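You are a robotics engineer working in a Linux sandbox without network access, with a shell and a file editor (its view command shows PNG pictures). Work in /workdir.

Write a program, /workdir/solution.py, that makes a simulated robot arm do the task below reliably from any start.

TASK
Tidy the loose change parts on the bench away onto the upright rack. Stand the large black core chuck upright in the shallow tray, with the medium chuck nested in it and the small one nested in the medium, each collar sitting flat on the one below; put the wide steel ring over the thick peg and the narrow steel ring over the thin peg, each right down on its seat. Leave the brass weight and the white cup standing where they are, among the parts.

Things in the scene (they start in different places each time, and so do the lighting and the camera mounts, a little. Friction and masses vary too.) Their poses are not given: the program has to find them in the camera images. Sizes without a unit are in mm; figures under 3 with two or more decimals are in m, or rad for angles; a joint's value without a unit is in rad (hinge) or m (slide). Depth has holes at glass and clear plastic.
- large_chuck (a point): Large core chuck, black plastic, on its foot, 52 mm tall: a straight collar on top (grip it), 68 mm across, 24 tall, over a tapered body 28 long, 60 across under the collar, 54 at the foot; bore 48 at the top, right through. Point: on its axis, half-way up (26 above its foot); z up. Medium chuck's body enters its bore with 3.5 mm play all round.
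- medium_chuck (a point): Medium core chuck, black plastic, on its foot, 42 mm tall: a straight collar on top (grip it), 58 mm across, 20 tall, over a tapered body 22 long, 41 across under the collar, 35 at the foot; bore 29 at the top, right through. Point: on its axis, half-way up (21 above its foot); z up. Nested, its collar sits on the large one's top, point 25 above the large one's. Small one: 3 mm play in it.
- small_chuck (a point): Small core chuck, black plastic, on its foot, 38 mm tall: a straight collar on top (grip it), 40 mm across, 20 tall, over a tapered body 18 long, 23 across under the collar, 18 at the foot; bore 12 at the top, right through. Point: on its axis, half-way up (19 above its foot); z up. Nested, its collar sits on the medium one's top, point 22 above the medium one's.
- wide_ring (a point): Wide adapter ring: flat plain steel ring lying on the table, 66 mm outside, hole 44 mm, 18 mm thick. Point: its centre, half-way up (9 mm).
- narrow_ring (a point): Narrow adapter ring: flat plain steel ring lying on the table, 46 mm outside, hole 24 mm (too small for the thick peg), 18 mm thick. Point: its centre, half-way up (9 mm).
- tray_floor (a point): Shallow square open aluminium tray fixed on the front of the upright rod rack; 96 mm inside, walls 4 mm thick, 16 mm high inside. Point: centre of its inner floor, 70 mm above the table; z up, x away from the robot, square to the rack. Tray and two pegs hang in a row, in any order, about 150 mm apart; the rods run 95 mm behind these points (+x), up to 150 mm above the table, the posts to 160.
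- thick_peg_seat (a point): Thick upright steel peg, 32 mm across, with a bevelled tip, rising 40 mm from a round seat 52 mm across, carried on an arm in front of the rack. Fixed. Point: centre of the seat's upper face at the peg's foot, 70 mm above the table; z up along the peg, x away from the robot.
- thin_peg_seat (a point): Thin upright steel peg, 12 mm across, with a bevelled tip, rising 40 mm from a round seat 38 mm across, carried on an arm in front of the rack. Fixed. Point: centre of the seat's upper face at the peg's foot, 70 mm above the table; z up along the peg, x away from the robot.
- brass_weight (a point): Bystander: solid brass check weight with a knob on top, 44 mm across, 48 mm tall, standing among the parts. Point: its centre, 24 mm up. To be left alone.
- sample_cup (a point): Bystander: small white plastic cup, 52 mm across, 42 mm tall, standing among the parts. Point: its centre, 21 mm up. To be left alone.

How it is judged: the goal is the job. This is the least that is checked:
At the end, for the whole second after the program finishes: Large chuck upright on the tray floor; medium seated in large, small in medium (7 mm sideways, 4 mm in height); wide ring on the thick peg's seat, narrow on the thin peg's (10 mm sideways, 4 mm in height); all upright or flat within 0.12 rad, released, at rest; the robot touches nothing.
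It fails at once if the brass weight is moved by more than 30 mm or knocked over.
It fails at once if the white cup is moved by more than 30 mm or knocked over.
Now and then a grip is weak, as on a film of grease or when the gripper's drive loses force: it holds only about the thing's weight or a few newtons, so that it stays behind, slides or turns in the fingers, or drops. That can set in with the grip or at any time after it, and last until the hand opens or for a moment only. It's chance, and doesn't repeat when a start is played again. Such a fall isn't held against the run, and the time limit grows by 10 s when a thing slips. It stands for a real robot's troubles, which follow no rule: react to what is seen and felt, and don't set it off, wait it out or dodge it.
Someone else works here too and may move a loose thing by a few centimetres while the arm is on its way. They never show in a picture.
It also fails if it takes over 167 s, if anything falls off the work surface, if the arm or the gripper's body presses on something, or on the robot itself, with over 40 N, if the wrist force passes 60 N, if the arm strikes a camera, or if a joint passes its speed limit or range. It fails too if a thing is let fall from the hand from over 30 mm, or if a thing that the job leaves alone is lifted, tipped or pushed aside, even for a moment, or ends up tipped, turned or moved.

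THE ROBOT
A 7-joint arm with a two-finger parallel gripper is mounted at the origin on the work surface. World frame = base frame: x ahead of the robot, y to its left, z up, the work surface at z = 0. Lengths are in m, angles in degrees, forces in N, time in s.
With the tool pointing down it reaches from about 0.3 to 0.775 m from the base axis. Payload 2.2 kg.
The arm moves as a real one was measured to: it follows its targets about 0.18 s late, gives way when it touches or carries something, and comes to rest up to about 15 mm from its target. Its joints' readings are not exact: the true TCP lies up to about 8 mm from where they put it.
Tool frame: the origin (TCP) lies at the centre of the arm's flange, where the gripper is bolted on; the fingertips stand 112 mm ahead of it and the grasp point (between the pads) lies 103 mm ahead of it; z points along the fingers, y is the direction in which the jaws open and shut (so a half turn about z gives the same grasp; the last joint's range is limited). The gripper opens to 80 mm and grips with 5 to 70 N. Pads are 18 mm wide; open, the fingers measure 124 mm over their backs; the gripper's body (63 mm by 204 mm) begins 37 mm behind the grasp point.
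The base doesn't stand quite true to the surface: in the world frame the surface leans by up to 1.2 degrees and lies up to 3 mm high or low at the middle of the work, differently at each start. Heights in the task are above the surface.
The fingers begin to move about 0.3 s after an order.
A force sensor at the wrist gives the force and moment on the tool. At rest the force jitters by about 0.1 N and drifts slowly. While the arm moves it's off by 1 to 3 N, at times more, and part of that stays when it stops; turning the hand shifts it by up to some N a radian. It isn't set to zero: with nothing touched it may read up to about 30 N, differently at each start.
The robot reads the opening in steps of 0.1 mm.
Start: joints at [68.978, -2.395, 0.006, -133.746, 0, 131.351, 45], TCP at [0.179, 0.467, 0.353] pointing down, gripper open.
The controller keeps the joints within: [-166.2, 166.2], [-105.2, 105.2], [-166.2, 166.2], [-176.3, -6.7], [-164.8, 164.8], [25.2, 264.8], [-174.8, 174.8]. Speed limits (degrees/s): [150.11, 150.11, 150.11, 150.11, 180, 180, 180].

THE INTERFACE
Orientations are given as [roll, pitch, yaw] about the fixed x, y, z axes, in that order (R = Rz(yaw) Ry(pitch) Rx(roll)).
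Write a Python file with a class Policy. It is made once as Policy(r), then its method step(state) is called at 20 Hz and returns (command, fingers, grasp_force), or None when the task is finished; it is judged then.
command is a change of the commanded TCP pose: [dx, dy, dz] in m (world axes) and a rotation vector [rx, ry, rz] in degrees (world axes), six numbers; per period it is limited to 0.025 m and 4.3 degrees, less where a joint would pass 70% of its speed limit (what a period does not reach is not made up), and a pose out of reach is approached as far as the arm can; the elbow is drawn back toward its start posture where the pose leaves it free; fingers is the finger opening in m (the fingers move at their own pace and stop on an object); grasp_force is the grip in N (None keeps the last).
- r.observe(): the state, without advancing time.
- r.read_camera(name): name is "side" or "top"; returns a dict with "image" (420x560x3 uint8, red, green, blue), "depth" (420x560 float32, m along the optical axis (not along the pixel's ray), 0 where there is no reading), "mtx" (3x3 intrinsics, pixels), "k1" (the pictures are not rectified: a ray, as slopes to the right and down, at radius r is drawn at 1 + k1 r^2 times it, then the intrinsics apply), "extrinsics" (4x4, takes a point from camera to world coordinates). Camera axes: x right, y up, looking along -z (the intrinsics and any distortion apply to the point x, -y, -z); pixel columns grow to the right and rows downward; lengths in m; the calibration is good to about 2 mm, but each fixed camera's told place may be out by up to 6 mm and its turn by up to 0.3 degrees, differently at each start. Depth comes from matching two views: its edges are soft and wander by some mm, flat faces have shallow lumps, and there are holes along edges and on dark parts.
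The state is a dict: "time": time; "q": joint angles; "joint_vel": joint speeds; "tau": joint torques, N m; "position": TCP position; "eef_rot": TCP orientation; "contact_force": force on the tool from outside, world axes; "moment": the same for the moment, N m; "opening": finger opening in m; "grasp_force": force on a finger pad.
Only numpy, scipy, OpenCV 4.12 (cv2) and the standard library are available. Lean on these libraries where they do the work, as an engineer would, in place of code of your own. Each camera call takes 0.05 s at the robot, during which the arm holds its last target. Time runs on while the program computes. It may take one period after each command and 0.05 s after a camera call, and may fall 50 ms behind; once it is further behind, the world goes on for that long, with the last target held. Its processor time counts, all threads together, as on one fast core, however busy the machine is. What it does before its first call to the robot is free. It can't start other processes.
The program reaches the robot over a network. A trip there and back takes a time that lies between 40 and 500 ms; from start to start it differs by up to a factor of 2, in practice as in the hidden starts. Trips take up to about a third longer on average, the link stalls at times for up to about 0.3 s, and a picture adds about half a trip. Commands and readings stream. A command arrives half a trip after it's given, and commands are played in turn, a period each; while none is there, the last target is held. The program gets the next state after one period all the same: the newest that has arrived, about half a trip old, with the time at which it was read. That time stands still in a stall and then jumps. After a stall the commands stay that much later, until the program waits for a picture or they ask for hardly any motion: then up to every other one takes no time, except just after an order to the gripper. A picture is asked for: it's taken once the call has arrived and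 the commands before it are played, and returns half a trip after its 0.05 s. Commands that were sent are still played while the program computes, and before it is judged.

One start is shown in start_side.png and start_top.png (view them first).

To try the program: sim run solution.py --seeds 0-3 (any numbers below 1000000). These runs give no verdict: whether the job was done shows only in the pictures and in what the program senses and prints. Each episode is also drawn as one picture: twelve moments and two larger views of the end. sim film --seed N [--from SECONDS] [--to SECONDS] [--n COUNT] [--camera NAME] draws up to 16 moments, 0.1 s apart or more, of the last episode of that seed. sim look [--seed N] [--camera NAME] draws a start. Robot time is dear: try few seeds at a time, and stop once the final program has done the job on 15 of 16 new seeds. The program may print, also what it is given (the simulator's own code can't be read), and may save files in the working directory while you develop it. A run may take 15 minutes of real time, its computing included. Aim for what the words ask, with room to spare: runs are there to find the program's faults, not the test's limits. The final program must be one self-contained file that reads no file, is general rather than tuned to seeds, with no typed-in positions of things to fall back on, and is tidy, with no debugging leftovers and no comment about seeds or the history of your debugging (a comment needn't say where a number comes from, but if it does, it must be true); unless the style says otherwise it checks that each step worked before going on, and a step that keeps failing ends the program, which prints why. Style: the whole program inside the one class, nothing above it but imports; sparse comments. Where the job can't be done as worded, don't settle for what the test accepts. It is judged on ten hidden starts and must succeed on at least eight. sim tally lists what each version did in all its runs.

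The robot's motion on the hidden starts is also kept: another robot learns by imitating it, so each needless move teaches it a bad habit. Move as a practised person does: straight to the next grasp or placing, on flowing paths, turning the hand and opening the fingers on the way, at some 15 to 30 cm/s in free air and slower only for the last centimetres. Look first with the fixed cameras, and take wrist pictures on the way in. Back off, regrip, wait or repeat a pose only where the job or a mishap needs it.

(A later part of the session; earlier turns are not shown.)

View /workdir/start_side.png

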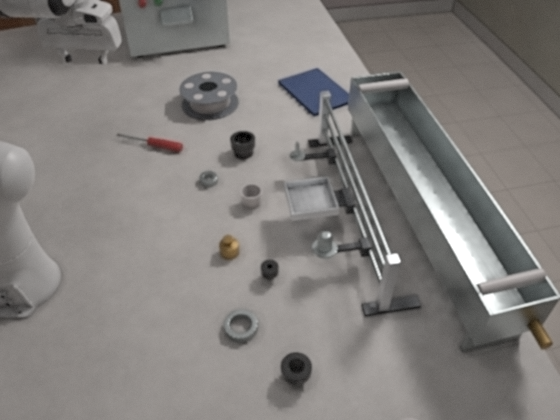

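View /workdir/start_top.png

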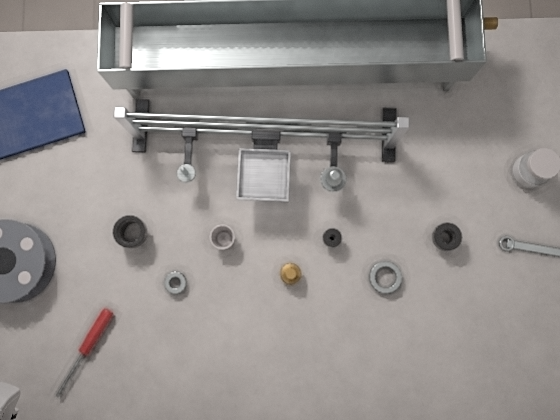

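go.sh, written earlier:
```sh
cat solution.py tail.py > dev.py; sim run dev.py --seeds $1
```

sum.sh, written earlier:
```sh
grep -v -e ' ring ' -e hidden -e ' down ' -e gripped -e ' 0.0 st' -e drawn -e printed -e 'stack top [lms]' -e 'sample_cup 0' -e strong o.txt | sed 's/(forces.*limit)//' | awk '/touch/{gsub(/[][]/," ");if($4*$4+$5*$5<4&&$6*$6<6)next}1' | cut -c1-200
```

```bash
cd /workdir && cat -n solution.py | sed -n 1,420p
```

```bash
cd /workdir && cat -n solution.py | sed -n '421,$p'
```

```bash
cd /workdir && cat tail.py exp3.py go.sh sum.sh fin.py; sim tally
```

```text
     1	from collections import Counter, deque
     2	from types import SimpleNamespace
     3	
     4	import cv2
     5	import numpy as np
     6	from scipy.spatial.transform import Rotation
     7	
     8	
     9	class Policy:
    10	    """Puts the rings on their pegs, then nests the chucks in the tray.
    11	
    12	    Positions are in the bench frame: the top camera's world, levelled so that the bench is z = 0.
    13	    The arm is tied to that frame by watching the black cap on its wrist.
    14	    """
    15	
    16	    class Mishap(Exception):
    17	        pass
    18	
    19	    class GiveUp(Exception):
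    20	        pass
    21	
    22	    # outline: (radius, height) from the foot up; neck: radius just under the collar;
    23	    # grip: height of the grasp point above the foot; weight: rough, in N
    24	    PARTS = {
    25	        "wide_ring": dict(outline=[(.033, 0), (.033, .018)], bore=.022, grip=.013, weight=2.6, on="thick_peg"),
    26	        "narrow_ring": dict(outline=[(.023, 0), (.023, .018)], bore=.012, grip=.013, weight=1.7, on="thin_peg"),
    27	        "large_chuck": dict(outline=[(.027, 0), (.034, .028), (.034, .052)], neck=.030, bore=.024,
    28	                            grip=.040, weight=1., on="tray"),
    29	        "medium_chuck": dict(outline=[(.0175, 0), (.029, .022), (.029, .042)], neck=.0205, bore=.0145,
    30	                             grip=.035, weight=.7, on="large_chuck"),
    31	        "small_chuck": dict(outline=[(.009, 0), (.020, .018), (.020, .038)], neck=.0115, bore=.006,
    32	                            grip=.031, weight=.3, on="medium_chuck"),
    33	        "brass_weight": dict(outline=[(.022, 0), (.022, .034)], bore=0, tall=.048),
    34	        "sample_cup": dict(outline=[(.022, 0), (.026, .042)], bore=.018),
    35	    }
    36	    RINGS, CHUCKS = ("wide_ring", "narrow_ring"), ("large_chuck", "medium_chuck", "small_chuck")
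    37	    SEATS = {"thick_peg": (.026, .016), "thin_peg": (.019, .006)}  # seat and peg radii
    38	    RACK_Z, PEG_LENGTH = .070, .040
    39	    GRASP_AHEAD, TIP_AHEAD = .103, .009
    40	    DT, SPEED, ACCEL = .05, .28, .6
    41	    GRIP_FORCE, TOP_GRIP_FORCE = 40., 70.
    42	    DH = [(0, .333, 0), (0, 0, -90), (0, .316, 90), (.0825, 0, 90), (-.0825, .384, -90), (0, 0, 90),
    43	          (.088, .107, 90)]
    44	    JOINT_STIFFNESS = np.diag([40., 30, 50, 25, 35, 25, 10])
    45	    TOOL_STIFFNESS = np.diag([400., 400, 400, 15, 15, 15])
    46	    JOINT_DAMPING = np.diag([6, 6, 5, 5.5, 4.5, 2, 1.4])
    47	    TOOL_DAMPING = np.diag([33, 33, 33, 1.6, 1.6, 1.6])
    48	    FRICTION = np.array([.3, 1.3, .35, 1.2, .6, .42, .39])
    49	    CAP_CENTRE, CAP_TILT, CAP_RADII, CAP_DOME = np.array([.0016, .0023, -.181]), -.227, (.0339, .0327), .003
    50	    GRID_X, GRID_Y, CELL = np.arange(.2, .72, .002), np.arange(-.5, .5, .002), .002
    51	
    52	    def __init__(self, r):
    53	        self.r = r
    54	        self.rays = {}
    55	        self.frames = {"top": np.eye(4), "side": np.eye(4)}  # from each camera's world to the bench frame
    56	        self.bench = self.frames["top"]
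    57	        self.parts, self.fixtures, self.patches = {}, {}, {}
    58	        self.done, self.fallen = [], {}  # fallen: the axis of each chuck that is not upright
    59	        # Kalman filter over joint offsets, camera shift and camera turn
    60	        self.calib = np.zeros(13)
    61	        self.calib_cov = np.diag(np.r_[[.004] * 7, [.004] * 3, [.003] * 3] ** 2)
    62	        self.sense(r.observe())
    63	        self.sent_pos = self.state["position"].copy()
    64	        self.sent_rot = Rotation.from_euler("xyz", self.state["eef_rot"], degrees=True)
    65	        self.heading, self.twist, self.trim = np.zeros(7), np.zeros(6), np.zeros(3)
    66	        self.trimming = np.zeros(3)
    67	        self.fingers, self.squeeze, self.held, self.calibrated = .08, self.GRIP_FORCE, None, False
    68	        self.job = self.run()
    69	
    70	    def step(self, state):
    71	        self.sense(state)
    72	        try:
    73	            next(self.job)
    74	        except StopIteration:
    75	            return None
    76	        except self.GiveUp as why:
    77	            print("Stopped:", why)
    78	            return None
    79	        return self.servo(), self.fingers, self.squeeze
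    80	
    81	    # ---------------------------------------------------------------- arm
    82	
    83	    def kinematics(self, q):
    84	        frame, axes, origins = np.eye(4), [], []
    85	        for (a, d, twist), angle in zip(self.DH, np.radians(q)):
    86	            c, s, ct, st = np.cos(angle), np.sin(angle), np.cos(np.radians(twist)), np.sin(np.radians(twist))
    87	            frame = frame @ [[c, -s, 0, a], [s * ct, c * ct, -st, -d * st], [s * st, c * st, ct, d * ct],
    88	                             [0, 0, 0, 1]]
    89	            axes.append(frame[:3, 2])
    90	            origins.append(frame[:3, 3])
    91	        return frame, np.array(axes), np.array(origins)
    92	
    93	    def lever(self, point):
    94	        return np.cross(self.axes, point - self.origins).T
    95	
    96	    def calib_rows(self, point):
    97	        """How the calibration errors displace a point of the hand, given in the base frame."""
    98	        return np.hstack([self.lever(point), np.eye(3), np.cross(np.eye(3), point - [.41, 0, 1.22]).T])
    99	
   100	    def learn(self, rows, error, sigma):
   101	        spread = rows @ self.calib_cov @ rows.T + np.diag(np.square(sigma))
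   102	        gain = self.calib_cov @ rows.T @ np.linalg.inv(spread)
   103	        self.calib = self.calib + gain @ (error - rows @ self.calib)
   104	        self.calib_cov = self.calib_cov - gain @ rows @ self.calib_cov
   105	        before = self.pos
   106	        self.sense(self.state)
   107	        self.ref_pos = self.ref_pos + self.pos - before
   108	        self.trail = deque([(pos + self.pos - before, rot) for pos, rot in self.trail], self.trail.maxlen)
   109	
   110	    def to_bench(self, point):
   111	        return self.bench[:3, :3] @ point + self.bench[:3, 3]
   112	
   113	    def sense(self, state):
   114	        self.state = state
   115	        flange, self.axes, self.origins = self.kinematics(state["q"])
   116	        self.nominal = flange[:3, 3] + self.GRASP_AHEAD * flange[:3, 2]
   117	        self.pos = self.to_bench(self.nominal + self.calib_rows(self.nominal) @ self.calib)
   118	        self.rot = Rotation.from_matrix(self.bench[:3, :3]) * Rotation.from_euler(
   119	            "xyz", state["eef_rot"], degrees=True)
   120	        self.speed = np.linalg.norm(self.lever(self.nominal) @ np.radians(state["joint_vel"]))
   121	        self.force = np.asarray(state["contact_force"], float)
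   122	
   123	    def servo(self):
   124	        """Command that keeps the grasp point on ref_pos and the hand on ref_rot.
   125	
   126	        It leads the reference by what the arm's springs need to overcome friction, damping and the load.
   127	        """
   128	        to_base = self.bench[:3, :3].T
   129	        self.trail.append((self.ref_pos, self.ref_rot))
   130	        (due_pos, due_rot), (last_pos, last_rot) = self.trail[0], self.trail[-2]
   131	        gap = np.r_[to_base @ (due_pos - self.pos), to_base @ (due_rot * self.rot.inv()).as_rotvec()]
   132	        twist = np.r_[to_base @ (self.ref_pos - last_pos), to_base @ (self.ref_rot * last_rot.inv()).as_rotvec()]
   133	        change = .5 * (twist / self.DT - self.twist)
   134	        self.twist = self.twist + change
   135	        jac = np.vstack([self.lever(self.nominal), self.axes.T])
   136	        tcp_jac = np.vstack([self.lever(self.origins[-1]), self.axes.T])
   137	        inverse = np.linalg.pinv(jac)
   138	        rates = inverse @ self.twist
   139	        self.heading += .5 * (np.clip((rates + 5 * inverse @ gap) / .02, -1, 1) - self.heading)
   140	        damping = tcp_jac.T @ self.TOOL_DAMPING @ tcp_jac + self.JOINT_DAMPING
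   141	        stiffness = tcp_jac.T @ self.TOOL_STIFFNESS @ tcp_jac + self.JOINT_STIFFNESS
   142	        load = 3 * change[:3] / self.DT + [0, 0, self.PARTS[self.held]["weight"] if self.held else 0]
   143	        torque = .8 * self.FRICTION * self.heading + .6 * damping @ rates + jac[:3].T @ load
   144	        lead = tcp_jac @ np.linalg.solve(stiffness, torque)
   145	        near = self.trimming * np.clip(gap[:3], -.004, .004)
   146	        self.trim = .97 * self.trim + .06 * near
   147	        rot = Rotation.from_matrix(to_base) * self.ref_rot
   148	        tcp = self.nominal + to_base @ (self.ref_pos - self.pos) - rot.apply([0, 0, self.GRASP_AHEAD])
   149	        move = tcp + lead[:3] + self.trim + .3 * near - self.sent_pos
   150	        turn = (Rotation.from_rotvec(lead[3:]) * rot * self.sent_rot.inv()).as_rotvec()
   151	        move *= min(1, .022 / max(np.linalg.norm(move), 1e-9))
   152	        turn *= min(1, .07 / max(np.linalg.norm(turn), 1e-9))
   153	        self.sent_pos = self.sent_pos + move
   154	        self.sent_rot = Rotation.from_rotvec(turn) * self.sent_rot
   155	        return np.r_[move, np.degrees(turn)]
   156	
   157	    @staticmethod
   158	    def down(yaw, tilt=0.):
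   159	        return Rotation.from_euler("xyz", [np.pi, tilt, yaw])
   160	
   161	    # ------------------------------------------------------------- vision
   162	
   163	    def look(self, name):
   164	        shot = self.r.read_camera(name)
   165	        self.sense(self.r.observe())
   166	        self.trail.extend([self.trail[-1]] * 2)
   167	        return self.make_view(name, shot)
   168	
   169	    def make_view(self, name, shot):
   170	        if name not in self.rays:
   171	            pixels = np.indices(shot["depth"].shape)[::-1].reshape(2, -1).T.astype(np.float32)
   172	            slopes = cv2.undistortPoints(pixels[:, None], shot["mtx"], np.array([shot["k1"], 0, 0, 0]))
   173	            slopes = slopes.reshape(*shot["depth"].shape, 2)
   174	            self.rays[name] = np.dstack([slopes[..., 0], -slopes[..., 1], -np.ones_like(shot["depth"])])
   175	        pose = self.frames[name] @ shot["extrinsics"]
   176	        valid = shot["depth"] > 0
   177	        cloud = cv2.transform(self.rays[name] * shot["depth"][..., None], pose[:3])
   178	        weight = cv2.GaussianBlur(valid.astype(np.float32), (0, 0), 2)
   179	        filled = cv2.GaussianBlur(cloud[..., 2] * valid, (0, 0), 2) / np.maximum(weight, 1e-6)
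   180	        image = shot["image"].astype(np.float32)
   181	        tone = np.log(cv2.GaussianBlur(image, (0, 0), .6) + 20)
   182	        slope = [cv2.Scharr(tone, cv2.CV_32F, *order, scale=1 / 32) for order in ((1, 0), (0, 1))]
   183	        grey = cv2.cvtColor(tone, cv2.COLOR_RGB2GRAY)
   184	        return SimpleNamespace(name=name, texture=grey - cv2.GaussianBlur(grey, (0, 0), 4), pose=pose, mtx=shot["mtx"], k1=shot["k1"], image=image, tone=tone,
   185	                               slope=slope, valid=valid, cloud=cloud,
   186	                               height=np.where(valid, cloud[..., 2], filled))
   187	
   188	    @staticmethod
   189	    def project(view, points):
   190	        local = (np.asarray(points) - view.pose[:3, 3]) @ view.pose[:3, :3]
   191	        ray = local[..., :2] * [1, -1] / -local[..., 2:]
   192	        ray = ray * (1 + view.k1 * (ray ** 2).sum(-1, keepdims=True))
   193	        return ray * np.diag(view.mtx)[:2] + view.mtx[:2, 2]
   194	
   195	    @staticmethod
   196	    def sample(image, pixels):
   197	        return cv2.remap(image, np.ascontiguousarray(pixels, np.float32), None, cv2.INTER_LINEAR)
   198	
   199	    def slide(self, view, point, shift):
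   200	        """Level displacement of a point that moves its image by so many pixels."""
   201	        image = self.project(view, point + np.array([[0, 0, 0], [.001, 0, 0], [0, .001, 0]]))
   202	        return np.r_[.001 * np.linalg.solve((image[1:] - image[0]).T, shift), 0]
   203	
   204	    @staticmethod
   205	    def circle(centre, radius, count=48):
   206	        angle = np.linspace(0, 2 * np.pi, count, endpoint=False)
   207	        return centre + np.c_[np.cos(angle), np.sin(angle), 0 * angle] * np.r_[np.resize(radius, 2), 0]
   208	
   209	    @staticmethod
   210	    def with_normals(pixels):
   211	        along = np.roll(pixels, -1, 0) - np.roll(pixels, 1, 0)
   212	        normals = along[:, ::-1] * [1, -1] / np.linalg.norm(along, axis=1, keepdims=True)
   213	        return pixels, normals * np.sign(np.sum(normals * (pixels - pixels.mean(0))))
   214	
   215	    def contour(self, view, loop):
   216	        return self.with_normals(self.project(view, loop))
   217	
   218	    def silhouette(self, view, loops, inset):
   219	        """Convex outline, drawn in by inset pixels, since bright surroundings eat into a darker thing."""
   220	        pixels = self.project(view, np.vstack(loops))
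   221	        normals = self.circle(0, 1.)[:, :2]
   222	        return pixels[np.argmax(pixels @ normals.T, 0)] - inset * normals, normals
   223	
   224	    def fit_edges(self, view, pixels, normals, reach, dark=False, face=None):
   225	        """Image shift that lays an outline best on the picture's edges, and how well it lies there.
   226	
   227	        dark marks the edges known to be darker inside; face holds pixels that should be alike.
   228	        """
   229	        best = np.zeros(2)
   230	        nx, ny = normals.T.astype(np.float32)[..., None]
   231	        for span, stride in ((reach, 1.), (1., .25), (.2, .1)):
   232	            offsets = np.arange(-span, span + stride / 2, stride)
   233	            shifts = best + np.stack(np.meshgrid(offsets, offsets), -1).reshape(-1, 2)
   234	            gx, gy = (self.sample(s, shifts[:, None] + pixels) for s in view.slope)
   235	            across, along = gx * nx + gy * ny, (gx * ny - gy * nx).mean(-1)
   236	            strength = np.where(dark, across.mean(-1), np.sqrt(np.mean(across ** 2, -1)))
   237	            scores = np.sqrt(np.maximum(strength - .5 * abs(along), 0)).mean(1)
   238	            if face is not None:
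   239	                tones = self.sample(view.tone, shifts[:, None] + face)
   240	                scores -= abs(tones - tones.mean(1, keepdims=True)).mean((1, 2))
   241	            best = shifts[np.argmax(scores)]
   242	        return best, scores.max()
   243	
   244	    def fit_part(self, view, name, foot, reach=5):
   245	        part = self.PARTS[name]
   246	        radius, top = part["outline"][-1]
   247	        centre = foot + [0, 0, top]
   248	        if "ring" in name:
   249	            outer, inner = (self.contour(view, self.circle(centre, r)) for r in (radius, part["bore"]))
   250	            lean = self.project(view, foot) - self.project(view, centre)
   251	            shown = outer[1] @ lean > .8
   252	            pixels, normals = map(np.vstack, zip(inner, outer, (outer[0][shown] + lean, outer[1][shown])))
   253	            face = np.vstack([self.circle(centre, r, 32) for r in (radius - .003, part["bore"] + .003)])
   254	            fit = self.fit_edges(view, pixels, normals, reach, np.arange(len(pixels)) < len(inner[0]),
   255	                                 self.project(view, face))
   256	        else:
   257	            loops = [self.circle(foot + [0, 0, z], r, 96) for r, z in part["outline"]]
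   258	            fit = self.fit_edges(view, *self.silhouette(view, loops, .9), reach, dark="chuck" in name)
   259	        return foot + self.slide(view, centre, fit[0]), fit[1]
   260	
   261	    def width(self, name):
   262	        return 2 * self.PARTS[name]["outline"][-1][0]
   263	
   264	    def tall(self, name):
   265	        return self.PARTS[name].get("tall", self.PARTS[name]["outline"][-1][1])
   266	
   267	    def nesting(self, name):
   268	        """Height of a part's foot above the foot of the thing it is put on."""
   269	        base = self.PARTS[name]["on"]
   270	        return self.tall(base) - self.PARTS[name]["outline"][1][1] if base in self.PARTS else 0
   271	
   272	    def destination(self, name):
   273	        base = self.PARTS[name]["on"]
   274	        return {**self.parts, **self.fixtures}[base] + [0, 0, self.nesting(name)]
   275	
   276	    def level(self, name):
   277	        """First picture from a camera, whose frame is set so that the bench lies at z = 0."""
   278	        shot = self.r.read_camera(name)
   279	        view = self.make_view(name, shot)
   280	        points = view.cloud[view.valid][::7]
   281	        points = points[(abs(points[:, 0] - .47) < .25) & (abs(points[:, 1]) < .42)]
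   282	        terms, plane = np.c_[points[:, :2], np.ones(len(points))], np.zeros(3)
   283	        for band in (.03, .012, .006, .005):
   284	            near = abs(points[:, 2] - terms @ plane) < band
   285	            plane = np.linalg.lstsq(terms[near], points[near, 2], rcond=None)[0]
   286	        turn = Rotation.align_vectors([[0, 0, 1]], [[-plane[0], -plane[1], 1]])[0].as_matrix()
   287	        self.frames[name][:3] = np.c_[turn, -turn[:, 2] * plane[2]]
   288	        return self.make_view(name, shot)
   289	
   290	    def grid(self, z):
   291	        x, y = np.meshgrid(self.GRID_X, self.GRID_Y, indexing="ij")
   292	        return np.dstack([x, y, np.full_like(x, z)])
   293	
   294	    def match_relief(self, view, z, template, mask):
   295	        """Root mean square misfit of a height template at each grid point, seen at height z."""
   296	        heights = np.clip(self.sample(view.height, self.project(view, self.grid(z))), -.01, z + .05)
   297	        heights = cv2.GaussianBlur(heights, (0, 0), 2)
   298	        template = cv2.GaussianBlur(template.astype(np.float32), (0, 0), 3.1)
   299	        mask = mask.astype(np.float32)
   300	        misfit = (cv2.filter2D(heights ** 2, -1, mask) - 2 * cv2.filter2D(heights, -1, template * mask)
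   301	                  + np.sum(template ** 2 * mask))
   302	        offset = cv2.filter2D(heights, -1, mask) / mask.sum() - np.average(template, weights=mask)
   303	        misfit -= mask.sum() * np.minimum(offset ** 2, .004 ** 2)  # the depth image has lumps
   304	        return np.sqrt(np.maximum(misfit, 0) / np.sum(template ** 2 * mask))
   305	
   306	    def hollows(self, misfit, limit, count):
   307	        rows, cols = np.nonzero((misfit == cv2.erode(misfit, np.ones((11, 11)))) & (misfit < limit))
   308	        order = np.argsort(misfit[rows, cols])[:count]
   309	        return [(np.array([self.GRID_X[rows[i]], self.GRID_Y[cols[i]], 0]), misfit[rows[i], cols[i]])
   310	                for i in order]
   311	
   312	    def find_rack(self, view):
   313	        x, y = (np.indices((71, 71)) - 35) * self.CELL
   314	        square = np.maximum(abs(x), abs(y))
   315	        tray = self.match_relief(view, .075, .073 * (square < .052), (square < .07) & (x < .045))
   316	        found = self.hollows(tray, .4, 1)
   317	        if not found:
   318	            raise self.GiveUp("the tray is not to be seen")
   319	        self.fixtures["tray"] = found[0][0] + [0, 0, self.RACK_Z]
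   320	        radius = np.hypot(x, y)
   321	        for name, (seat, peg) in self.SEATS.items():
   322	            template = (self.RACK_Z * (radius < seat) + self.PEG_LENGTH * (radius < peg)
   323	                        + .06 * (radius >= seat) * (x > 0) * (abs(y) < .007))
   324	            misfit = self.match_relief(view, .08, template, radius < .04)
   325	            fits = []
   326	            for spot, cost in self.hollows(misfit, .6, 8):
   327	                others = np.array(list(self.fixtures.values())) - spot
   328	                if abs(others[0, 0]) < .05 and abs(others[0, 1]) < .38 and abs(others[:, 1]).min() > .1:
   329	                    fits.append(spot + [0, 0, self.RACK_Z])
   330	            if not fits:
   331	                raise self.GiveUp(f"the {name} is not to be seen")
   332	            loops = [self.circle(fits[0] - [0, 0, drop], seat, 96) for drop in (0, .004)]
   333	            shift, _ = self.fit_edges(view, *self.silhouette(view, loops, .3), 4)
   334	            self.fixtures[name] = fits[0] + self.slide(view, fits[0], shift)
   335	        row = np.array(list(self.fixtures.values()))
   336	        self.rack_yaw = -np.arctan(np.polyfit(row[:, 1], row[:, 0], 1)[0])
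   337	
   338	    def sightings(self, view, name):
   339	        """Places on the bench where a part may be standing, each with a cost."""
   340	        part = self.PARTS[name]
   341	        outer, top = part["outline"][-1]
   342	        radius = np.hypot(*(np.indices((51, 51)) - 25)) * self.CELL
   343	        template = top * (radius < outer) * (radius >= part["bore"])
   344	        if not part["bore"]:
   345	            template = template + (part["tall"] - top) * (radius < .009)
   346	        misfit = self.match_relief(view, .8 * top, template, radius < outer + .016)
   347	        bench_grey = np.median(view.image[::8, ::8])
   348	        found = []
   349	        for spot, cost in self.hollows(misfit, .7, 6):
   350	            foot, edges = self.fit_part(view, name, spot)
   351	            if edges < .1:
   352	                continue
   353	            face = self.circle(foot + [0, 0, top], (outer + part["bore"]) / 2)
   354	            red, green, blue = np.median(self.sample(view.image, self.project(view, face)[None])[0], 0)
   355	            colour = ("red" if green < .55 * red else "brass" if blue < .65 * red
   356	                      else "black" if green < .55 * bench_grey else "grey")
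   357	            if colour == ("black" if "chuck" in name else "brass" if "brass" in name else "grey"):
   358	                found.append((cost - edges, foot))
   359	            elif colour in ("black", "grey") and "brass" not in name:
   360	                found.append((cost - edges + .3, foot))
   361	        return sorted(found, key=lambda sighting: sighting[0])
   362	
   363	    def find_parts(self, view, names, lost=()):
   364	        """Best joint choice of sightings, one to a place; a part that is not lost must be near its last place."""
   365	        options = []
   366	        for name in names:
   367	            anywhere = name in lost or name not in self.parts
   368	            options.append([(cost, foot) for cost, foot in self.sightings(view, name)
   369	                            if anywhere or np.linalg.norm(foot - self.parts[name]) < .06][:4] + [(.35, None)])
   370	
   371	        def best(chosen):
   372	            if len(chosen) == len(names):
   373	                return 0, chosen
   374	            results = []
   375	            for price, foot in options[len(chosen)]:
   376	                if foot is None or all(f is None or np.linalg.norm(f - foot) > .035 for f in chosen):
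   377	                    cost, feet = best(chosen + [foot])
   378	                    results.append((price + cost, feet))
   379	            return min(results, key=lambda result: result[0])
   380	
   381	        return {name: foot for name, foot in zip(names, best([])[1]) if foot is not None}
   382	
   383	    def chuck_loops(self, name, axis, count=32):
   384	        """Rims about the collar's centre, with the axis as given: foot, neck, collar twice, bore twice."""
   385	        part = self.PARTS[name]
   386	        (foot, _), (collar, low), (_, high) = part["outline"]
   387	        rims = (foot, 0), (part["neck"], low), (collar, low), (collar, high), (part["bore"], high), (foot - .006, 0)
   388	        turn = Rotation.align_vectors([axis], [[0, 0, 1]])[0]
   389	        return np.array([turn.apply(self.circle(np.array([0, 0, z - (low + high) / 2]), r, count)) for r, z in rims])
   390	
   391	    def collar(self, name, place, axis):
   392	        return np.r_[place[:2], -self.chuck_loops(name, axis)[..., 2].min()]
   393	
   394	    def fit_chuck(self, view, name, collar, axis, reach):
   395	        pixels = self.project(view, collar + self.chuck_loops(name, axis)[:4])
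   396	        corner = pixels.min((0, 1)) - 3
   397	        mask = np.zeros((320, 320), np.uint8)
   398	        for piece in np.round(4 * (pixels - corner)).astype(np.int32).reshape(2, -1, 2):
   399	            cv2.fillConvexPoly(mask, cv2.convexHull(piece), 1)
   400	        edge = max(cv2.findContours(mask, cv2.RETR_EXTERNAL, cv2.CHAIN_APPROX_NONE)[0], key=len)[:, 0]
   401	        pixels, normals = self.with_normals(corner + edge[np.arange(48) * len(edge) // 48] / 4)
   402	        shift, score = self.fit_edges(view, pixels - normals, normals, reach, dark=True)
   403	        return collar + self.slide(view, collar, shift), score
   404	
   405	    def relief_misfit(self, view, name, collar, axis):
   406	        """How far the heights seen differ from those of a chuck in this pose."""
   407	        loops = collar + self.chuck_loops(name, axis, 120)
   408	        points = np.linspace(loops, np.roll(loops, -1, 0), 24).reshape(-1, 3)
   409	        points = points[np.argsort(-np.linalg.norm(points - view.pose[:3, 3], axis=1))]
   410	        centre = np.round(self.project(view, collar))
   411	        col, row = np.clip(np.round(self.project(view, points) - centre).astype(int) + 35, 0, 70).T
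   412	        drawn = np.zeros((71, 71), np.float32)
   413	        drawn[row, col] = points[:, 2]
   414	        drawn = cv2.GaussianBlur(drawn, (0, 0), 3)
   415	        seen = cv2.GaussianBlur(cv2.getRectSubPix(view.height, (71, 71), tuple(centre)), (0, 0), 2)
   416	        return np.mean(np.minimum(abs(seen - drawn), .02)[drawn > .004])
   417	
   418	    def find_chuck(self, top, side, name, others):
   419	        """Place and axis of a chuck that may be lying on the bench any way up, or None."""
   420	        loose = (top.image[..., 1] < .6 * np.median(top.image[::8, ::8])) & top.valid
```

```text
   421	        loose &= (top.height > .012) & (top.height < .072) & (top.cloud[..., 0] < self.fixtures["tray"][0] + .05)
   422	        count, labels, stats, _ = cv2.connectedComponentsWithStats(
   423	            cv2.morphologyEx(loose.astype(np.uint8), cv2.MORPH_CLOSE, np.ones((5, 5))))
   424	        best, found = .35, None
   425	        for label in range(1, count):
   426	            spot = top.cloud[(labels == label) & loose].mean(0)
   427	            if (not 100 < stats[label, cv2.CC_STAT_AREA] < 1800
   428	                    or np.linalg.norm((self.fixed_things - spot)[:, :2], axis=1).min() < .01
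   429	                    or any(np.linalg.norm((foot - spot)[:2]) < .03 for foot in others.values())):
   430	                continue
   431	            for axis in np.vstack([[0, 0, 1], [0, 0, -1], self.circle(0, 1., 24)]):
   432	                collar, score = self.fit_chuck(top, name, self.collar(name, spot, axis), axis, 7)
   433	                score += self.fit_chuck(side, name, collar, axis, 1)[1]
   434	                misfits = [self.relief_misfit(view, name, collar, axis) for view in (top, side)]
   435	                self.note("hyp", axis, score, misfits)
   436	                score -= 20 * sum(misfits)
   437	                if score > best:
   438	                    best, found = score, (collar * [1, 1, 0], axis)
   439	        return found
   440	
   441	    def map_fixed_things(self, view):
   442	        """Points of everything that stands up from the bench, save the loose parts and the arm."""
   443	        steady = cv2.medianBlur(view.height, 5)
   444	        points = view.cloud[view.valid & (steady > .01) & (view.height < .22)]
   445	        for name, foot in self.parts.items():
   446	            points = points[np.linalg.norm(points[:, :2] - foot[:2], axis=1) > self.width(name) / 2 + .016]
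   447	        for name, centre in self.fixtures.items():
   448	            points = points[abs(points[:, :2] - centre[:2]).max(1) > (.066 if name == "tray" else .04)]
   449	        points = points[np.argsort(-points[:, 2])]
   450	        points = [points[np.unique(np.round(points[:, :2] / .008), axis=0, return_index=True)[1]]]
   451	        x, y = np.meshgrid(*[np.linspace(-.052, .052, 11)] * 2)
   452	        tray = np.c_[x.ravel(), y.ravel(), np.full(x.size, .016)]
   453	        points.append(self.fixtures["tray"] + Rotation.from_euler("z", self.rack_yaw).apply(tray))
   454	        for name, (seat, peg) in self.SEATS.items():
   455	            points.append(self.circle(self.fixtures[name], seat, 16))
   456	            points.append(self.circle(self.fixtures[name] + [0, 0, self.PEG_LENGTH], peg, 12))
   457	        self.fixed_things = np.vstack(points)
   458	
   459	    def watch_wrist(self, view):
   460	        """Correct the calibration from where the wrist's cap is seen; the arm must be still."""
   461	        frame = self.kinematics(np.r_[self.state["q"][:6], 0])[0]
   462	        nominal = frame[:3, :3] @ self.CAP_CENTRE + frame[:3, 3]
   463	        rows = self.bench[:3, :3] @ self.calib_rows(nominal)
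   464	        axes = self.bench[:3, :3] @ frame[:3, :3] @ Rotation.from_euler("y", self.CAP_TILT).as_matrix()
   465	        centre = self.to_bench(nominal) + rows @ self.calib
   466	        rim = centre + self.circle(0, self.CAP_RADII, 64) @ axes.T
   467	        pixels, normals = self.contour(view, rim)
   468	        inside = np.all((pixels > 4) & (pixels < np.array(view.height.shape[::-1]) - 5), 1)
   469	        if inside.mean() < .7 or self.speed > .025 or frame[2, 2] > -.95:
   470	            return False
   471	        shift, score = self.fit_edges(view, pixels[inside], normals[inside], 12, dark=True)
   472	        centre = centre + self.slide(view, centre, shift)
   473	        face = np.vstack([self.circle(0, r, 24) for r in (.005, .009, .013, .017)]) @ axes.T + centre
   474	        col, row = np.clip(np.round(self.project(view, face)).astype(int), 0, [559, 419]).T
   475	        points = view.cloud[row, col][view.valid[row, col]]
   476	        if score < .3 or len(points) < 20:
   477	            return False
   478	        ray = (centre - view.pose[:3, 3]) / np.linalg.norm(centre - view.pose[:3, 3])
   479	        centre = centre + ray * (np.median((points - centre) @ axes[:, 2]) + self.CAP_DOME) / (ray @ axes[:, 2])
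   480	        basis = np.linalg.svd(ray[None])[2]
   481	        self.learn(basis @ rows, basis @ (centre - self.to_bench(nominal)),
   482	                   np.array([.0015, .0005, .0005]) + .03 * self.speed)
   483	        self.calibrated = True
   484	        return True
   485	
   486	    def remember_looks(self, view):
   487	        self.patches = {}
   488	        for name, foot in self.parts.items():
   489	            centre = foot + [0, 0, self.tall(name) / 2]
   490	            pixel = self.project(view, centre)
   491	            framed = np.all((pixel > 5) & (pixel < np.array(view.height.shape[::-1]) - 5))
   492	            if framed and name not in self.done and not self.hidden(view, name):
   493	                half = int(np.linalg.norm(self.project(view, centre + [self.width(name) / 2, 0, 0]) - pixel) + 5)
   494	                self.patches[name] = cv2.getRectSubPix(view.texture, (2 * half + 1,) * 2, tuple(pixel)), centre
   495	
   496	    def heights_on(self, view, centre, radius):
   497	        return self.sample(view.height, self.project(view, self.circle(centre, radius))[None])[0]
   498	
   499	    def hidden(self, view, name):
   500	        foot = self.parts[name]
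   501	        heights = self.heights_on(view, foot + [0, 0, self.tall(name) / 2], self.width(name) / 2 + .004)
   502	        return np.mean(heights > (.2 if foot[2] > .05 else .08)) > .06
   503	
   504	    def track(self, view, name):
   505	        """Follow a part that has been pushed along the bench; False if it is in view but not to be found."""
   506	        if name not in self.patches or self.hidden(view, name):
   507	            self.note("hidden", name)
   508	            return True
   509	        patch, centre = self.patches[name]
   510	        reach = 36
   511	        pixel = self.project(view, centre)
   512	        window = cv2.getRectSubPix(view.texture, (len(patch) + 2 * reach,) * 2, tuple(pixel))
   513	        scores = cv2.matchTemplate(window, patch, cv2.TM_CCOEFF_NORMED)
   514	        _, score, _, peak = cv2.minMaxLoc(cv2.resize(scores, None, fx=5, fy=5, interpolation=cv2.INTER_CUBIC))
   515	        pixel = pixel + (np.array(peak) - 2) / 5 - reach
   516	        for _ in range(2):
   517	            centre = centre + self.slide(view, centre, pixel - self.project(view, centre))
   518	        foot = centre - [0, 0, self.tall(name) / 2]
   519	        if score < .85 or np.linalg.norm(foot - self.parts[name]) > .002:
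   520	            self.note("track", name, score, (foot - self.parts[name]) * 1e3)
   521	        if np.linalg.norm(foot - self.parts[name]) < .004:
   522	            return score > .4
   523	        if score > .7:
   524	            self.parts[name] = foot
   525	        return score > .7
   526	
   527	    def ring_is_home(self, view, name):
   528	        """Judged by the ring's edges and by the bulk it adds around the seat."""
   529	        seat, outer = self.destination(name), self.width(name) / 2
   530	        face = seat + [0, 0, self.tall(name)]
   531	        bulk = np.mean([self.heights_on(view, face, r) - self.heights_on(self.first_view, face, r)
   532	                        for r in outer + np.linspace(-.006, .006, 7)])
   533	        edges = self.fit_part(view, name, seat, reach=4)[1]
   534	        top = np.percentile(self.heights_on(view, face, outer - .005), 80)
   535	        self.note("ring", name, bulk * 1e3, edges, top * 1e3)
   536	        return bulk / .022 + edges / .24 > 1.1 and top < face[2] + .011
   537	
   538	    def stack_in_tray(self, view):
   539	        """The chucks that stand nested in the tray, and the foot of each."""
   540	        stack = {}
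   541	        foot = self.parts["large_chuck"] if "large_chuck" in self.done else self.fixtures["tray"]
   542	        top = max(self.heights_on(view, foot + [0, 0, .07], r).max() for r in np.arange(0, .04, .003))
   543	        for name in self.CHUCKS:
   544	            foot = foot + [0, 0, self.nesting(name)]
   545	            stack[name] = self.parts[name] if name in self.done else foot
   546	            if abs(top + .003 - foot[2] - self.tall(name)) < .009:
   547	                loops = [self.circle(stack[n] + [0, 0, z], r, 96) for n in stack for r, z in self.PARTS[n]["outline"]]
   548	                shift, score = self.fit_edges(view, *self.silhouette(view, loops, .9), 12, dark=True)
   549	                shift = self.slide(view, stack["large_chuck"] + [0, 0, .05], shift)
   550	                self.note("stack", view.name, name, top * 1e3, shift * 1e3, score)
   551	                return {n: f + shift for n, f in stack.items()} if score > .22 else {}
   552	        self.note("stack", view.name, None, top * 1e3)
   553	        return {}
   554	
   555	    def check_rack(self, view):
   556	        """Make sure that what was put away and is now in view is still as it should be."""
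   557	        for name in self.RINGS:
   558	            if name in self.done and not self.hidden(view, name) and not self.ring_is_home(view, name):
   559	                raise self.Mishap(f"the {name} is not on its seat")
   560	        nested = [name for name in self.CHUCKS if name in self.done]
   561	        if nested and not self.hidden(view, nested[0]):
   562	            stack = self.stack_in_tray(view)
   563	            if list(stack) != nested:
   564	                raise self.Mishap(f"the {nested[-1]} is not seated")
   565	            shift = stack[nested[0]] - self.parts[nested[0]]
   566	            for name in nested:
   567	                self.parts[name] = self.parts[name] + shift * (1 if np.linalg.norm(shift) > .003 else .5)
   568	
   569	    def note(self, *a):
   570	        pass
   571	
   572	    # ------------------------------------------------------------- motion
   573	
   574	    def obstacles(self, without=None):
   575	        points = [self.fixed_things]
   576	        for name, foot in self.parts.items():
   577	            if name == without:
   578	                continue
   579	            if name in self.fallen:
   580	                axis = self.fallen[name]
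   581	                points.append(self.collar(name, foot, axis) + self.chuck_loops(name, axis).reshape(-1, 3))
   582	            else:
   583	                for share in (1, .5):
   584	                    points.append(self.circle(foot + [0, 0, self.tall(name)], share * self.width(name) / 2, 20))
   585	        return np.vstack(points)
   586	
   587	    def hand_boxes(self, opening):
   588	        """Half length, half width, rounding and underside of the hand's pieces about the grasp point."""
   589	        boxes = [(.011, opening / 2 + .022, 0, -self.TIP_AHEAD), (.032, .102, 0, .037)]
   590	        if self.held:
   591	            boxes.append((0, 0, self.width(self.held) / 2, -self.in_hand[2]))
   592	        return boxes
   593	
   594	    @staticmethod
   595	    def box_gaps(points, places, yaws, box):
   596	        x, y = np.moveaxis(points[None, :, :2] - places[:, None, :2], 2, 0)
   597	        c, s = np.cos(yaws)[:, None], np.sin(yaws)[:, None]
   598	        return np.hypot(np.maximum(abs(c * x + s * y) - box[0], 0),
   599	                        np.maximum(abs(c * y - s * x) - box[1], 0)) - box[2]
   600	
   601	    def grasp_yaw(self, name, point, opening):
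   602	        points = self.obstacles(without=name)
   603	        points = points[np.linalg.norm(points[:, :2] - point[:2], axis=1) < .15]
   604	        turns = np.radians(np.arange(-80, 91, 10))
   605	        if name in self.fallen and self.fallen[name][2] == 0:
   606	            x, y, _ = self.fallen[name]
   607	            turns = np.array([(np.arctan2(y, x) - self.rack_yaw + np.pi / 2) % np.pi - np.pi / 2])
   608	        room = np.full(len(turns), .015)
   609	        for box in self.hand_boxes(opening):
   610	            high = points[points[:, 2] > point[2] + box[3] - .008]
   611	            gaps = self.box_gaps(high, np.tile(point, (len(turns), 1)), self.rack_yaw + turns, box)
   612	            room = np.minimum(room, gaps.min(1, initial=1))
   613	        best = np.argmax(room - .003 * abs(turns))
   614	        if room[best] < .002:
   615	            raise self.GiveUp(f"no room to grip the {name}")
   616	        return self.rack_yaw + turns[best]
   617	
   618	    def grasp_point(self, name, pointing=(0, 0, -1)):
   619	        if name not in self.fallen:
   620	            return self.parts[name] + [0, 0, self.PARTS[name]["grip"]]
   621	        # On the collar, drawn back until the hand's body clears the chuck and the fingertips the bench.
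   622	        collar, back = self.collar(name, self.parts[name], self.fallen[name]), -np.asarray(pointing)
   623	        reach = np.max(self.chuck_loops(name, self.fallen[name]) @ back)
   624	        return collar + back * max(.002, reach - .034, (.016 - collar[2]) / back[2])
   625	
   626	    def floor(self, path, yaws):
   627	        """Lowest height of the grasp point at which the hand clears everything, along a path."""
   628	        points = self.obstacles(without=self.held)
   629	        low, high = path[:, :2].min(0) - .13, path[:, :2].max(0) + .13
   630	        points = points[np.all((points[:, :2] > low) & (points[:, :2] < high), 1)]
   631	        floor = np.zeros(len(path))
   632	        for box in self.hand_boxes(max(self.fingers, self.state["opening"])):
   633	            under = self.box_gaps(points, path, yaws, box) < .014
   634	            floor = np.maximum(floor, np.where(under, points[:, 2], 0).max(1, initial=0) - box[3])
   635	        return floor
   636	
   637	    def arch(self, goal, yaw):
   638	        """Lowest smooth path that rises from here, clears everything and comes straight down on the goal."""
   639	        start = self.ref_pos
   640	        t = np.linspace(0, 1, 41)
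   641	        share = t * t * (3 - 2 * t)
   642	        path = start + share[:, None] * (goal - start)
   643	        yaws = self.ref_yaw + share * (yaw - self.ref_yaw)
   644	        floor = self.floor(path, yaws)
   645	        first = max(start[2], floor[0] + (.025 if self.held else .008))
   646	        last = max(goal[2], floor[-1] + .02)
   647	        floor += .008 + .014 * np.sin(np.pi * t)
   648	        span = np.linalg.norm((goal - start)[:2])
   649	        rise, fall = (g.ravel()[:, None] for g in np.meshgrid(*[np.arange(0, .26, .01)] * 2))
   650	        heights = ((1 - t) ** 3 * first + 3 * t * (1 - t) ** 2 * (first + rise)
   651	                   + 3 * t * t * (1 - t) * (last + fall) + t ** 3 * last)
   652	        length = np.hypot(np.diff(heights), span * np.diff(share)).sum(1)
   653	        blunt = (fall[:, 0] < min(.04, span / 2)) | (rise[:, 0] < min(.04, span / 2) * (first > start[2]))
< truncated lines 234-368 >
...r) else len(path) - 1
   789	
   790	    def approach(self, name):
   791	        """Go to just above a part, with a last look on the way in case it has been moved."""
   792	        opening = min(.08, self.width(name) + .03)
   793	        point = self.grasp_point(name)
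   794	        hover = point if self.calibrated else np.r_[point[0], np.clip(point[1], -.32, .32), point[2] + .045]
   795	        path, yaws = self.arch(hover, self.grasp_yaw(name, point, opening))
   796	        look_at = self.last_clear_view(path, yaws, name)
   797	        pace = .05 * self.calibrated
   798	
   799	        def on_the_way(index):
   800	            nonlocal look_at
   801	            if self.pos[2] > path[1, 2] - .005 or index > 10:
   802	                self.fingers = opening
   803	            if index < look_at:
   804	                return False
   805	            look_at, view = np.inf, self.look("side")
   806	            for other in self.patches:
   807	                if other not in self.done and not self.track(view, other) and other == name:
   808	                    raise self.Mishap(f"the {name} is no longer where it was")
   809	            return np.any(self.grasp_point(name) != point)
   810	
   811	        index = yield from self.follow(path, yaws, pace, on_the_way)
   812	        if index is not None:
   813	            shift, point = self.grasp_point(name) - point, self.grasp_point(name)
   814	            path, yaws = np.vstack([self.ref_pos, path[index:]]), np.r_[self.ref_yaw, yaws[index:]]
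   815	            ramp = np.sin(np.clip(np.linspace(0, 1.3, len(path)), 0, 1) * np.pi / 2) ** 2
   816	            path, yaws = path + ramp[:, None] * shift, yaws + ramp * (self.grasp_yaw(name, point, opening) - yaws[-1])
   817	            if len(path) < 6 or np.any(path[:, 2] < self.floor(path, yaws) + .004):
   818	                yield from self.brake()
   819	                path, yaws = self.arch(point if self.calibrated else hover + shift, yaws[-1])
   820	            self.fingers = opening
   821	            yield from self.follow(path, yaws, pace)
   822	        if not self.calibrated:
   823	            for _ in range(3):
   824	                yield from self.settle()
   825	                if self.watch_wrist(self.look("top")):
   826	                    break
   827	            else:
   828	                raise self.Mishap("the wrist was not seen")
   829	            if np.linalg.norm((point - self.ref_pos)[:2]) > .015:
   830	                yield from self.follow(*self.arch(point, self.ref_yaw))
   831	
   832	    def pick(self, name):
   833	        point = self.grasp_point(name)
   834	        yield from self.descend(point, pace=lambda left: .07, firm=lambda above: 5)
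   835	        self.note("down", name, (self.pos - point) * 1e3)
   836	        if self.pos[2] - point[2] > .006:
   837	            raise self.Mishap(f"the fingers met something over the {name}")
   838	        view = yield from self.grip(name)
   839	        self.in_hand = self.rot.inv().apply(self.parts[name] - self.pos) * [1, 0, 1]  # the jaws centre it in y
   840	        self.check_rack(view)
   841	
   842	    def grip(self, name):
   843	        wide, self.squeeze = self.fingers, self.GRIP_FORCE
   844	        view = yield from self.order_fingers(0.)
   845	        for _ in range(40):
   846	            before = self.state
   847	            yield
   848	            if (self.state["time"] > before["time"] and before["opening"] < wide - .004
   849	                    and abs(before["opening"] - self.state["opening"]) < .0003):
   850	                break
   851	        self.note("gripped", name, self.state["opening"] * 1e3, self.state["grasp_force"])
   852	        if abs(self.state["opening"] - self.width(name) + .001) > .0028:
   853	            raise self.Mishap(f"the fingers missed the {name}")
   854	        self.held = name
   855	        return view
   856	
   857	    def carry(self, foot, yaw, wary=False):
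   858	        """Bring the held part over a place; if wary, False when the grip fades as the part is lifted."""
   859	        origin = self.ref_pos
   860	
   861	        def fading(_):
   862	            return wary and self.grip_fading() and np.linalg.norm((self.ref_pos - origin)[:2]) < .03
   863	
   864	        path, yaws = self.arch(foot - self.down(yaw).apply(self.in_hand), yaw)
   865	        return (yield from self.follow(path, yaws, .045, fading)) is None
   866	
   867	    def lower(self, foot, beyond=.007):
   868	        """Lower the held part onto a place until it touches; returns how far above it the part stopped."""
   869	        goal = foot - self.ref_rot.apply(self.in_hand)
   870	        yield from self.descend(goal - [0, 0, beyond], pace=lambda left: .055 if left > beyond + .01 else .025,
   871	                                firm=lambda above: 3 if above < beyond + .004 else 6)
   872	        self.note("touch", self.held, (self.pos - goal) * 1e3)
   873	        return self.pos[2] - goal[2]
   874	
   875	    def put_away(self, name):
   876	        yield from self.approach(name)
   877	        yield from self.pick(name)
   878	        regrips = 0
   879	        while not (yield from self.carry(self.destination(name), self.rack_yaw, wary=regrips < 2)):
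   880	            self.note("REGRIP", name)
   881	            regrips += 1
   882	            yield from self.brake()
   883	            yield from self.lower(self.parts[name], beyond=.001)
   884	            yield from self.release(self.parts[name][2])
   885	            yield from self.pick(name)
   886	        if (yield from self.lower(self.destination(name))) > .013:
   887	            raise self.Mishap(f"the {name} did not go down")
   888	        yield from self.release(self.destination(name)[2])
   889	        self.done.append(name)
   890	
   891	    def free_place(self, name):
   892	        """A place beside the work with room to tilt the hand both ways."""
   893	        points = self.obstacles(without=name)
   894	        points = points[points[:, 2] > .018]
   895	        bearings = np.radians([-44, -48, -52, -56, 48, 52, 56])
   896	        places = .52 * np.c_[np.cos(bearings), np.sin(bearings), 0 * bearings]
   897	        room = self.box_gaps(points, places, bearings, (.13, .102, 0)).min(1)
   898	        if room.max() < .005:
   899	            raise self.GiveUp(f"no room to right the {name}")
   900	        best = np.argmax(np.minimum(room, .03) - .01 * np.linalg.norm(places - self.parts[name], axis=1))
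   901	        return places[best], bearings[best]
   902	
   903	    def right(self, name):
   904	        """Stand a fallen chuck up by quarter turns, each from one 45 degree tilt of the hand to the other."""
   905	        place, bearing = self.free_place(name)
   906	        yield from self.approach(name)
   907	        yield from self.pick(name)
   908	        axis = Rotation.from_euler("z", bearing - self.ref_yaw).apply(self.fallen[name])
   909	        yield from self.carry(place, bearing)
   910	        yield from self.lower(place)
   911	        self.fallen[name] = axis
   912	        yield from self.release(0.)
   913	        outward, tilt = place / np.linalg.norm(place), 0.
   914	        sense = 1 if axis @ outward > -.5 else -1
   915	
   916	        def around(_, hand):
   917	            return self.grasp_point(name, hand.apply([0, 0, 1]))
   918	
   919	        def over(t, hand):
   920	            return start + t * t * (3 - 2 * t) * (end - start) + [0, 0, .035 * np.sin(np.pi * t)] - hand.apply(offset)
   921	
   922	        for axis in [outward, np.array([0, 0, 1.])][int(self.fallen[name][2] > -.5):]:
   923	            yield from self.swing(tilt, sense * np.pi / 4, around)
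   924	            yield from self.settle()
   925	            yield from self.grip(name)
   926	            start = self.collar(name, self.parts[name], self.fallen[name])
   927	            end = self.collar(name, self.parts[name], axis) + [0, 0, .012]
   928	            offset, tilt = self.rot.inv().apply(start - self.pos), -sense * np.pi / 4
   929	            yield from self.swing(-tilt, tilt, over)
   930	            self.in_hand = self.ref_rot.inv().apply(self.parts[name] - self.ref_pos + [0, 0, .012])
   931	            yield from self.settle()
   932	            yield from self.lower(self.parts[name])
   933	            self.fallen[name] = axis
   934	            yield from self.release(0.)
   935	        yield from self.swing(tilt, 0, around)
   936	
   937	    def withdraw(self, x, y):
   938	        """Draw the hand back toward the base, for the top camera to see past it."""
   939	        yield from self.follow(*self.arch(np.array([x, y, max(self.ref_pos[2], .14)]), self.rack_yaw))
   940	
   941	    def free_hand(self):
   942	        """After a mishap: put back what is still held, and open the fingers."""
   943	        yield from self.brake()
   944	        if self.held and self.holding():
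   945	            try:
   946	                if np.linalg.norm((self.parts[self.held] - self.pos)[:2]) > .01:
   947	                    yield from self.carry(self.parts[self.held], self.ref_yaw)
   948	                yield from self.lower(self.parts[self.held])
   949	                yield from self.release(0.)
   950	            except self.Mishap:
   951	                yield from self.brake()
   952	        self.held, self.fingers = None, .08
   953	        if self.ref_pos[2] < .06:
   954	            for _ in range(30):
   955	                if self.state["opening"] < .075:
   956	                    yield
   957	        tilt = self.ref_rot.as_euler("xyz")[1]
   958	        if abs(tilt) > .1:
   959	            low = self.ref_pos
   960	            yield from self.swing(tilt, 0, lambda t, _: low + [0, 0, .07 * np.sin(t * np.pi / 2)])
   961	
   962	    def look_again(self, name):
   963	        """See how things stand; from a second viewpoint if something is not in view from the first."""
   964	        x, y = min(self.ref_pos[0], self.parts.get(name, self.ref_pos)[0]), self.ref_pos[1]
   965	        viewpoints = [(max(x - .14, .32), np.clip(y, -.3, .3)), (.32, y - np.copysign(.35, y))]
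   966	        for viewpoint in viewpoints[int(x < .38):]:
   967	            yield from self.withdraw(*viewpoint)
   968	            yield from self.settle()
   969	            top = self.look("top")
   970	            self.watch_wrist(top)
   971	            side = self.look("side")
   972	            missing = self.take_stock(top, side, name)
   973	            if not missing:
   974	                self.remember_looks(side)
   975	                return
   976	        raise self.GiveUp(f"not to be found on the bench: {', '.join(missing)}")
   977	
   978	    def take_stock(self, top, side, handled):
   979	        """Find out which parts are put away and where the others are; returns those that are lost."""
   980	        home = self.stack_in_tray(top)
   981	        home.update({name: self.destination(name) for name in self.RINGS if self.ring_is_home(top, name)})
   982	        lost = [name for name in self.RINGS + self.CHUCKS if name not in home
   983	                and (name == handled or name in self.fallen or self.parts[name][2] > 0)]
   984	        self.done = list(home)
   985	        standing = [name for name in self.PARTS if name not in home and (name not in lost or name in self.RINGS)]
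   986	        found = self.find_parts(top, standing, lost)
   987	        self.note("stock", self.done, [(n, (f - self.parts.get(n, f)) * 1e3) for n, f in found.items() if abs(f - self.parts.get(n, f)).max() > .002])
   988	        self.parts.update({**found, **home})
   989	        self.fallen = {name: axis for name, axis in self.fallen.items() if name not in home}
   990	        missing = [name for name in lost if name not in found]
   991	        for name in [name for name in missing if name in self.CHUCKS]:
   992	            pose = self.find_chuck(top, side, name, {n: f for n, f in self.parts.items() if n not in missing})
   993	            self.note("pose", name, pose)
   994	            if pose is not None:
   995	                missing.remove(name)
   996	                self.parts[name], self.fallen[name] = pose
   997	                if pose[1][2] > .5:
   998	                    del self.fallen[name]
   999	        return missing
  1000	
  1001	    def survey(self):
  1002	        top, side = self.level("top"), self.level("side")
  1003	        self.first_view = top
  1004	        self.find_rack(top)
  1005	        self.parts = self.find_parts(top, list(self.PARTS))
  1006	        missing = [name for name in self.RINGS + self.CHUCKS if name not in self.parts]
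  1007	        if missing:
  1008	            raise self.GiveUp(f"not to be seen: {', '.join(missing)}")
  1009	        self.map_fixed_things(top)
  1010	        shift = np.median([self.parts[name] - self.fit_part(side, name, self.parts[name], reach=9)[0]
  1011	                           for name in self.CHUCKS], 0)
  1012	        self.frames["side"][:3, 3] += shift
  1013	        side.pose[:3, 3] += shift
  1014	        self.side_eye = side.pose[:3, 3]
  1015	        self.remember_looks(side)
  1016	
  1017	    def next_part(self):
  1018	        """Rings first, the nearer one leading: a chuck in the tray would crowd the hand at the pegs."""
  1019	        rings = sorted(self.RINGS, key=lambda name: np.linalg.norm(self.parts[name] - self.pos))
  1020	        return next((name for name in [*rings, *self.CHUCKS] if name not in self.done), None)
  1021	
  1022	    def run(self):
  1023	        self.survey()
  1024	        self.sense(self.r.observe())
  1025	        self.ref_rot, self.ref_yaw = self.rot, self.rot.as_euler("xyz")[2]
  1026	        self.halt()
  1027	        failures = Counter()
  1028	        while True:
  1029	            name = self.next_part()
  1030	            try:
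  1031	                if name is None:
  1032	                    yield from self.withdraw(self.fixtures["tray"][0] - .2, self.ref_pos[1])
  1033	                    yield from self.settle(.3)
  1034	                    self.check_rack(self.look("top"))
  1035	                    print("All parts are on the rack.")
  1036	                    return
  1037	                if name not in self.fallen:
  1038	                    yield from self.put_away(name)
  1039	                    continue
  1040	                yield from self.right(name)
  1041	                trouble = f"the {name} does not stay upright"
  1042	            except self.Mishap as why:
  1043	                self.note("MISHAP", why)
  1044	                trouble = why
  1045	                yield from self.free_hand()
  1046	            failures[name] += 1
  1047	            if failures[name] > 5:
  1048	                raise self.GiveUp(f"{trouble}, after repeated tries")
  1049	            yield from self.look_again(name)
```

```text

import pickle, time, os
Base = Policy
class Policy(Base):
    def __init__(s, r):
        np.set_printoptions(precision=1, suppress=True, linewidth=200)
        s.L, s.P, s.N = [], [], []
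        class W:
            def observe(_): return r.observe()
            def read_camera(_, n):
                c = r.read_camera(n); s.P.append((n, c, r.observe())); return c
        super().__init__(W())
    def find_chuck(s, *a):
        s.H = []; r = super().find_chuck(*a); s.note('hyps', sorted(s.H, key=lambda h: -h[1])[:1], [h for h in s.H if h[0][2]], max([h[1] for h in s.H if not h[0][2]] + [0])); return r
    def note(s, *a):
        if a[0] == 'hyp': return s.H.append((a[1], round(float(a[2]), 2)))
        t = '%.1f ' % s.state['time'] + ' '.join('%.3f' % x if isinstance(x, (float, np.floating)) else str(x) for x in a)
        s.N.append((s.state, [str(x) if isinstance(x, Exception) else x for x in a])); print(t)
    def step(s, st):
        try: out = super().step(st)
        except Exception:
            import traceback; traceback.print_exc(); out = None
        w = bool(s.held) and st['grasp_force'] < 36
        if w != getattr(s, 'w', False): s.w = w; s.note('weak' if w else 'strong', s.held, st['grasp_force'], st['opening'] * 1e3)
        if out is not None:
            s.L.append((st, s.ref_pos.copy(), s.pos.copy(), s.sent_pos.copy(), s.fingers, s.held, s.trim.copy(), (s.ref_rot*s.rot.inv()).as_rotvec(), s.sent_rot.as_rotvec()))
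        else:
            k = '%d' % abs(s.P[0][1]['extrinsics'][0, 3] * 1e6); print('key', k)
            pickle.dump((s.L, s.N, s.frames, s.parts, s.fixtures, len(s.P)), open('runs/%s.pkl' % k, 'wb'))
            for i in range(0, len(s.P), 30): pickle.dump(s.P[i:i + 30], open('runs/%s.p%d' % (k, i // 30), 'wb'))
        return out
Dev = Policy
class Policy(Dev):
    dropped = False
    def next_part(s):
        if not hasattr(s, 'victim'):
            k = int(abs(s.P[0][1]['extrinsics'][0, 3] * 1e6)); s.victim = VICT[k % len(VICT)]; s.h = [.05, .07, .09][k // 7 % 3]; print('victim', s.victim, s.h)
            s.PARTS[s.victim]['on'] = s.PARTS[s.victim]['on'] if 'ring' in s.victim else 'tray'
        if s.victim in s.done: raise s.GiveUp('victim done')
        return s.victim
    def step(s, st):
        out = super().step(st)
        if out is not None and s.held and not s.dropped and s.ref_pos[2] > s.h:
            s.dropped = True; s.fingers = .08; s.note('DROP')
        return out
VICT = ['small_chuck', 'medium_chuck', 'small_chuck', 'medium_chuck', 'large_chuck']
cat solution.py tail.py > dev.py; sim run dev.py --seeds $1
grep -v -e ' ring ' -e hidden -e ' down ' -e gripped -e ' 0.0 st' -e drawn -e printed -e 'stack top [lms]' -e 'sample_cup 0' -e strong o.txt | sed 's/(forces.*limit)//' | awk '/touch/{gsub(/[][]/," ");if($4*$4+$5*$5<4&&$6*$6<6)next}1' | cut -c1-200
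from an2 import *
import cv2
r=[]
for f in sorted(glob.glob('runs/*.pkl'),key=os.path.getmtime):
    L,N,fr,parts,fx,P=load(f);p=Policy(Rb(L[0][0]));p.frames.update(fr);p.bench=p.frames['top']
    v=p.make_view('top',P[-1][1]);c=np.round(p.project(v,np.mean(list(fx.values()),0)+[0,0,.03]))
    t=cv2.resize(cv2.getRectSubPix(v.image[...,::-1].copy(),(215,71),tuple(c)),None,fx=3,fy=3,interpolation=cv2.INTER_CUBIC);t=(t*1.4).clip(0,255).astype('u1');cv2.putText(t,f[5:11],(5,20),0,.6,(0,0,255),2);r.append(t)
    F=np.array([l[0]['contact_force'] for l in L]);T=[l[0]['time'] for l in L]
    from scipy.ndimage import median_filter
    d=F-median_filter(F,(41,1));n=np.linalg.norm(d,axis=1);i=n.argmax()
    print(f,'%.1f'%T[i],d[i],L[i][5],L[i][2]*1e3,[(a[0],a[1]) for st,a in N if abs(st['time']-T[i])<.6 and a[0] in('touch','down','gripped','MISHAP')])
r+=[r[0]*0]*2
cv2.imwrite('a.png',np.vstack([np.hstack(r[i:i+3]) for i in range(0,len(r)-2,3)]))
version 1, grab.py: 8 runs, on seeds 0-7; peak wrist force 0 N, highest fall 0 mm, largest shift of a thing to be left alone 0 mm
version 2, exp1.py: 2 runs, on seeds 0-1; peak wrist force 21 N, highest fall 0 mm, largest shift of a thing to be left alone 0 mm
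version 3, grab.py: 24 runs, on seeds 8-31; peak wrist force 0 N, highest fall 0 mm, largest shift of a thing to be left alone 0 mm
version 4, dev.py: 1 runs, on seeds 0; peak wrist force 6 N, highest fall 0 mm, largest shift of a thing to be left alone 0 mm
version 5, dev.py: 4 runs, on seeds 1-4; peak wrist force 10 N, highest fall 1 mm, largest shift of a thing to be left alone 0 mm
version 6, dev.py: 6 runs, on seeds 4-9; peak wrist force 18 N, highest fall 0 mm, largest shift of a thing to be left alone 0 mm
version 7, dev.py: 4 runs, on seeds 0-3; peak wrist force 7 N, highest fall 0 mm, largest shift of a thing to be left alone 0 mm
version 8, dev.py: 12 runs, on seeds 4-15; peak wrist force 9 N, highest fall 0 mm, largest shift of a thing to be left alone 0 mm
version 9, dev.py: 16 runs, on seeds 16-31; peak wrist force 12 N, highest fall 0 mm, largest shift of a thing to be left alone 0 mm
version 10, dev.py: 4 runs, on seeds 0-3; peak wrist force 5 N, highest fall 61 mm, largest shift of a thing to be left alone 0 mm
version 11, dev.py: 8 runs, on seeds 0-7; peak wrist force 8 N, highest fall 59 mm, largest shift of a thing to be left alone 1 mm
version 12, dev.py: 3 runs, on seeds 0-2; peak wrist force 3 N, highest fall 63 mm, largest shift of a thing to be left alone 0 mm
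The program as it stands hasn't run.
```

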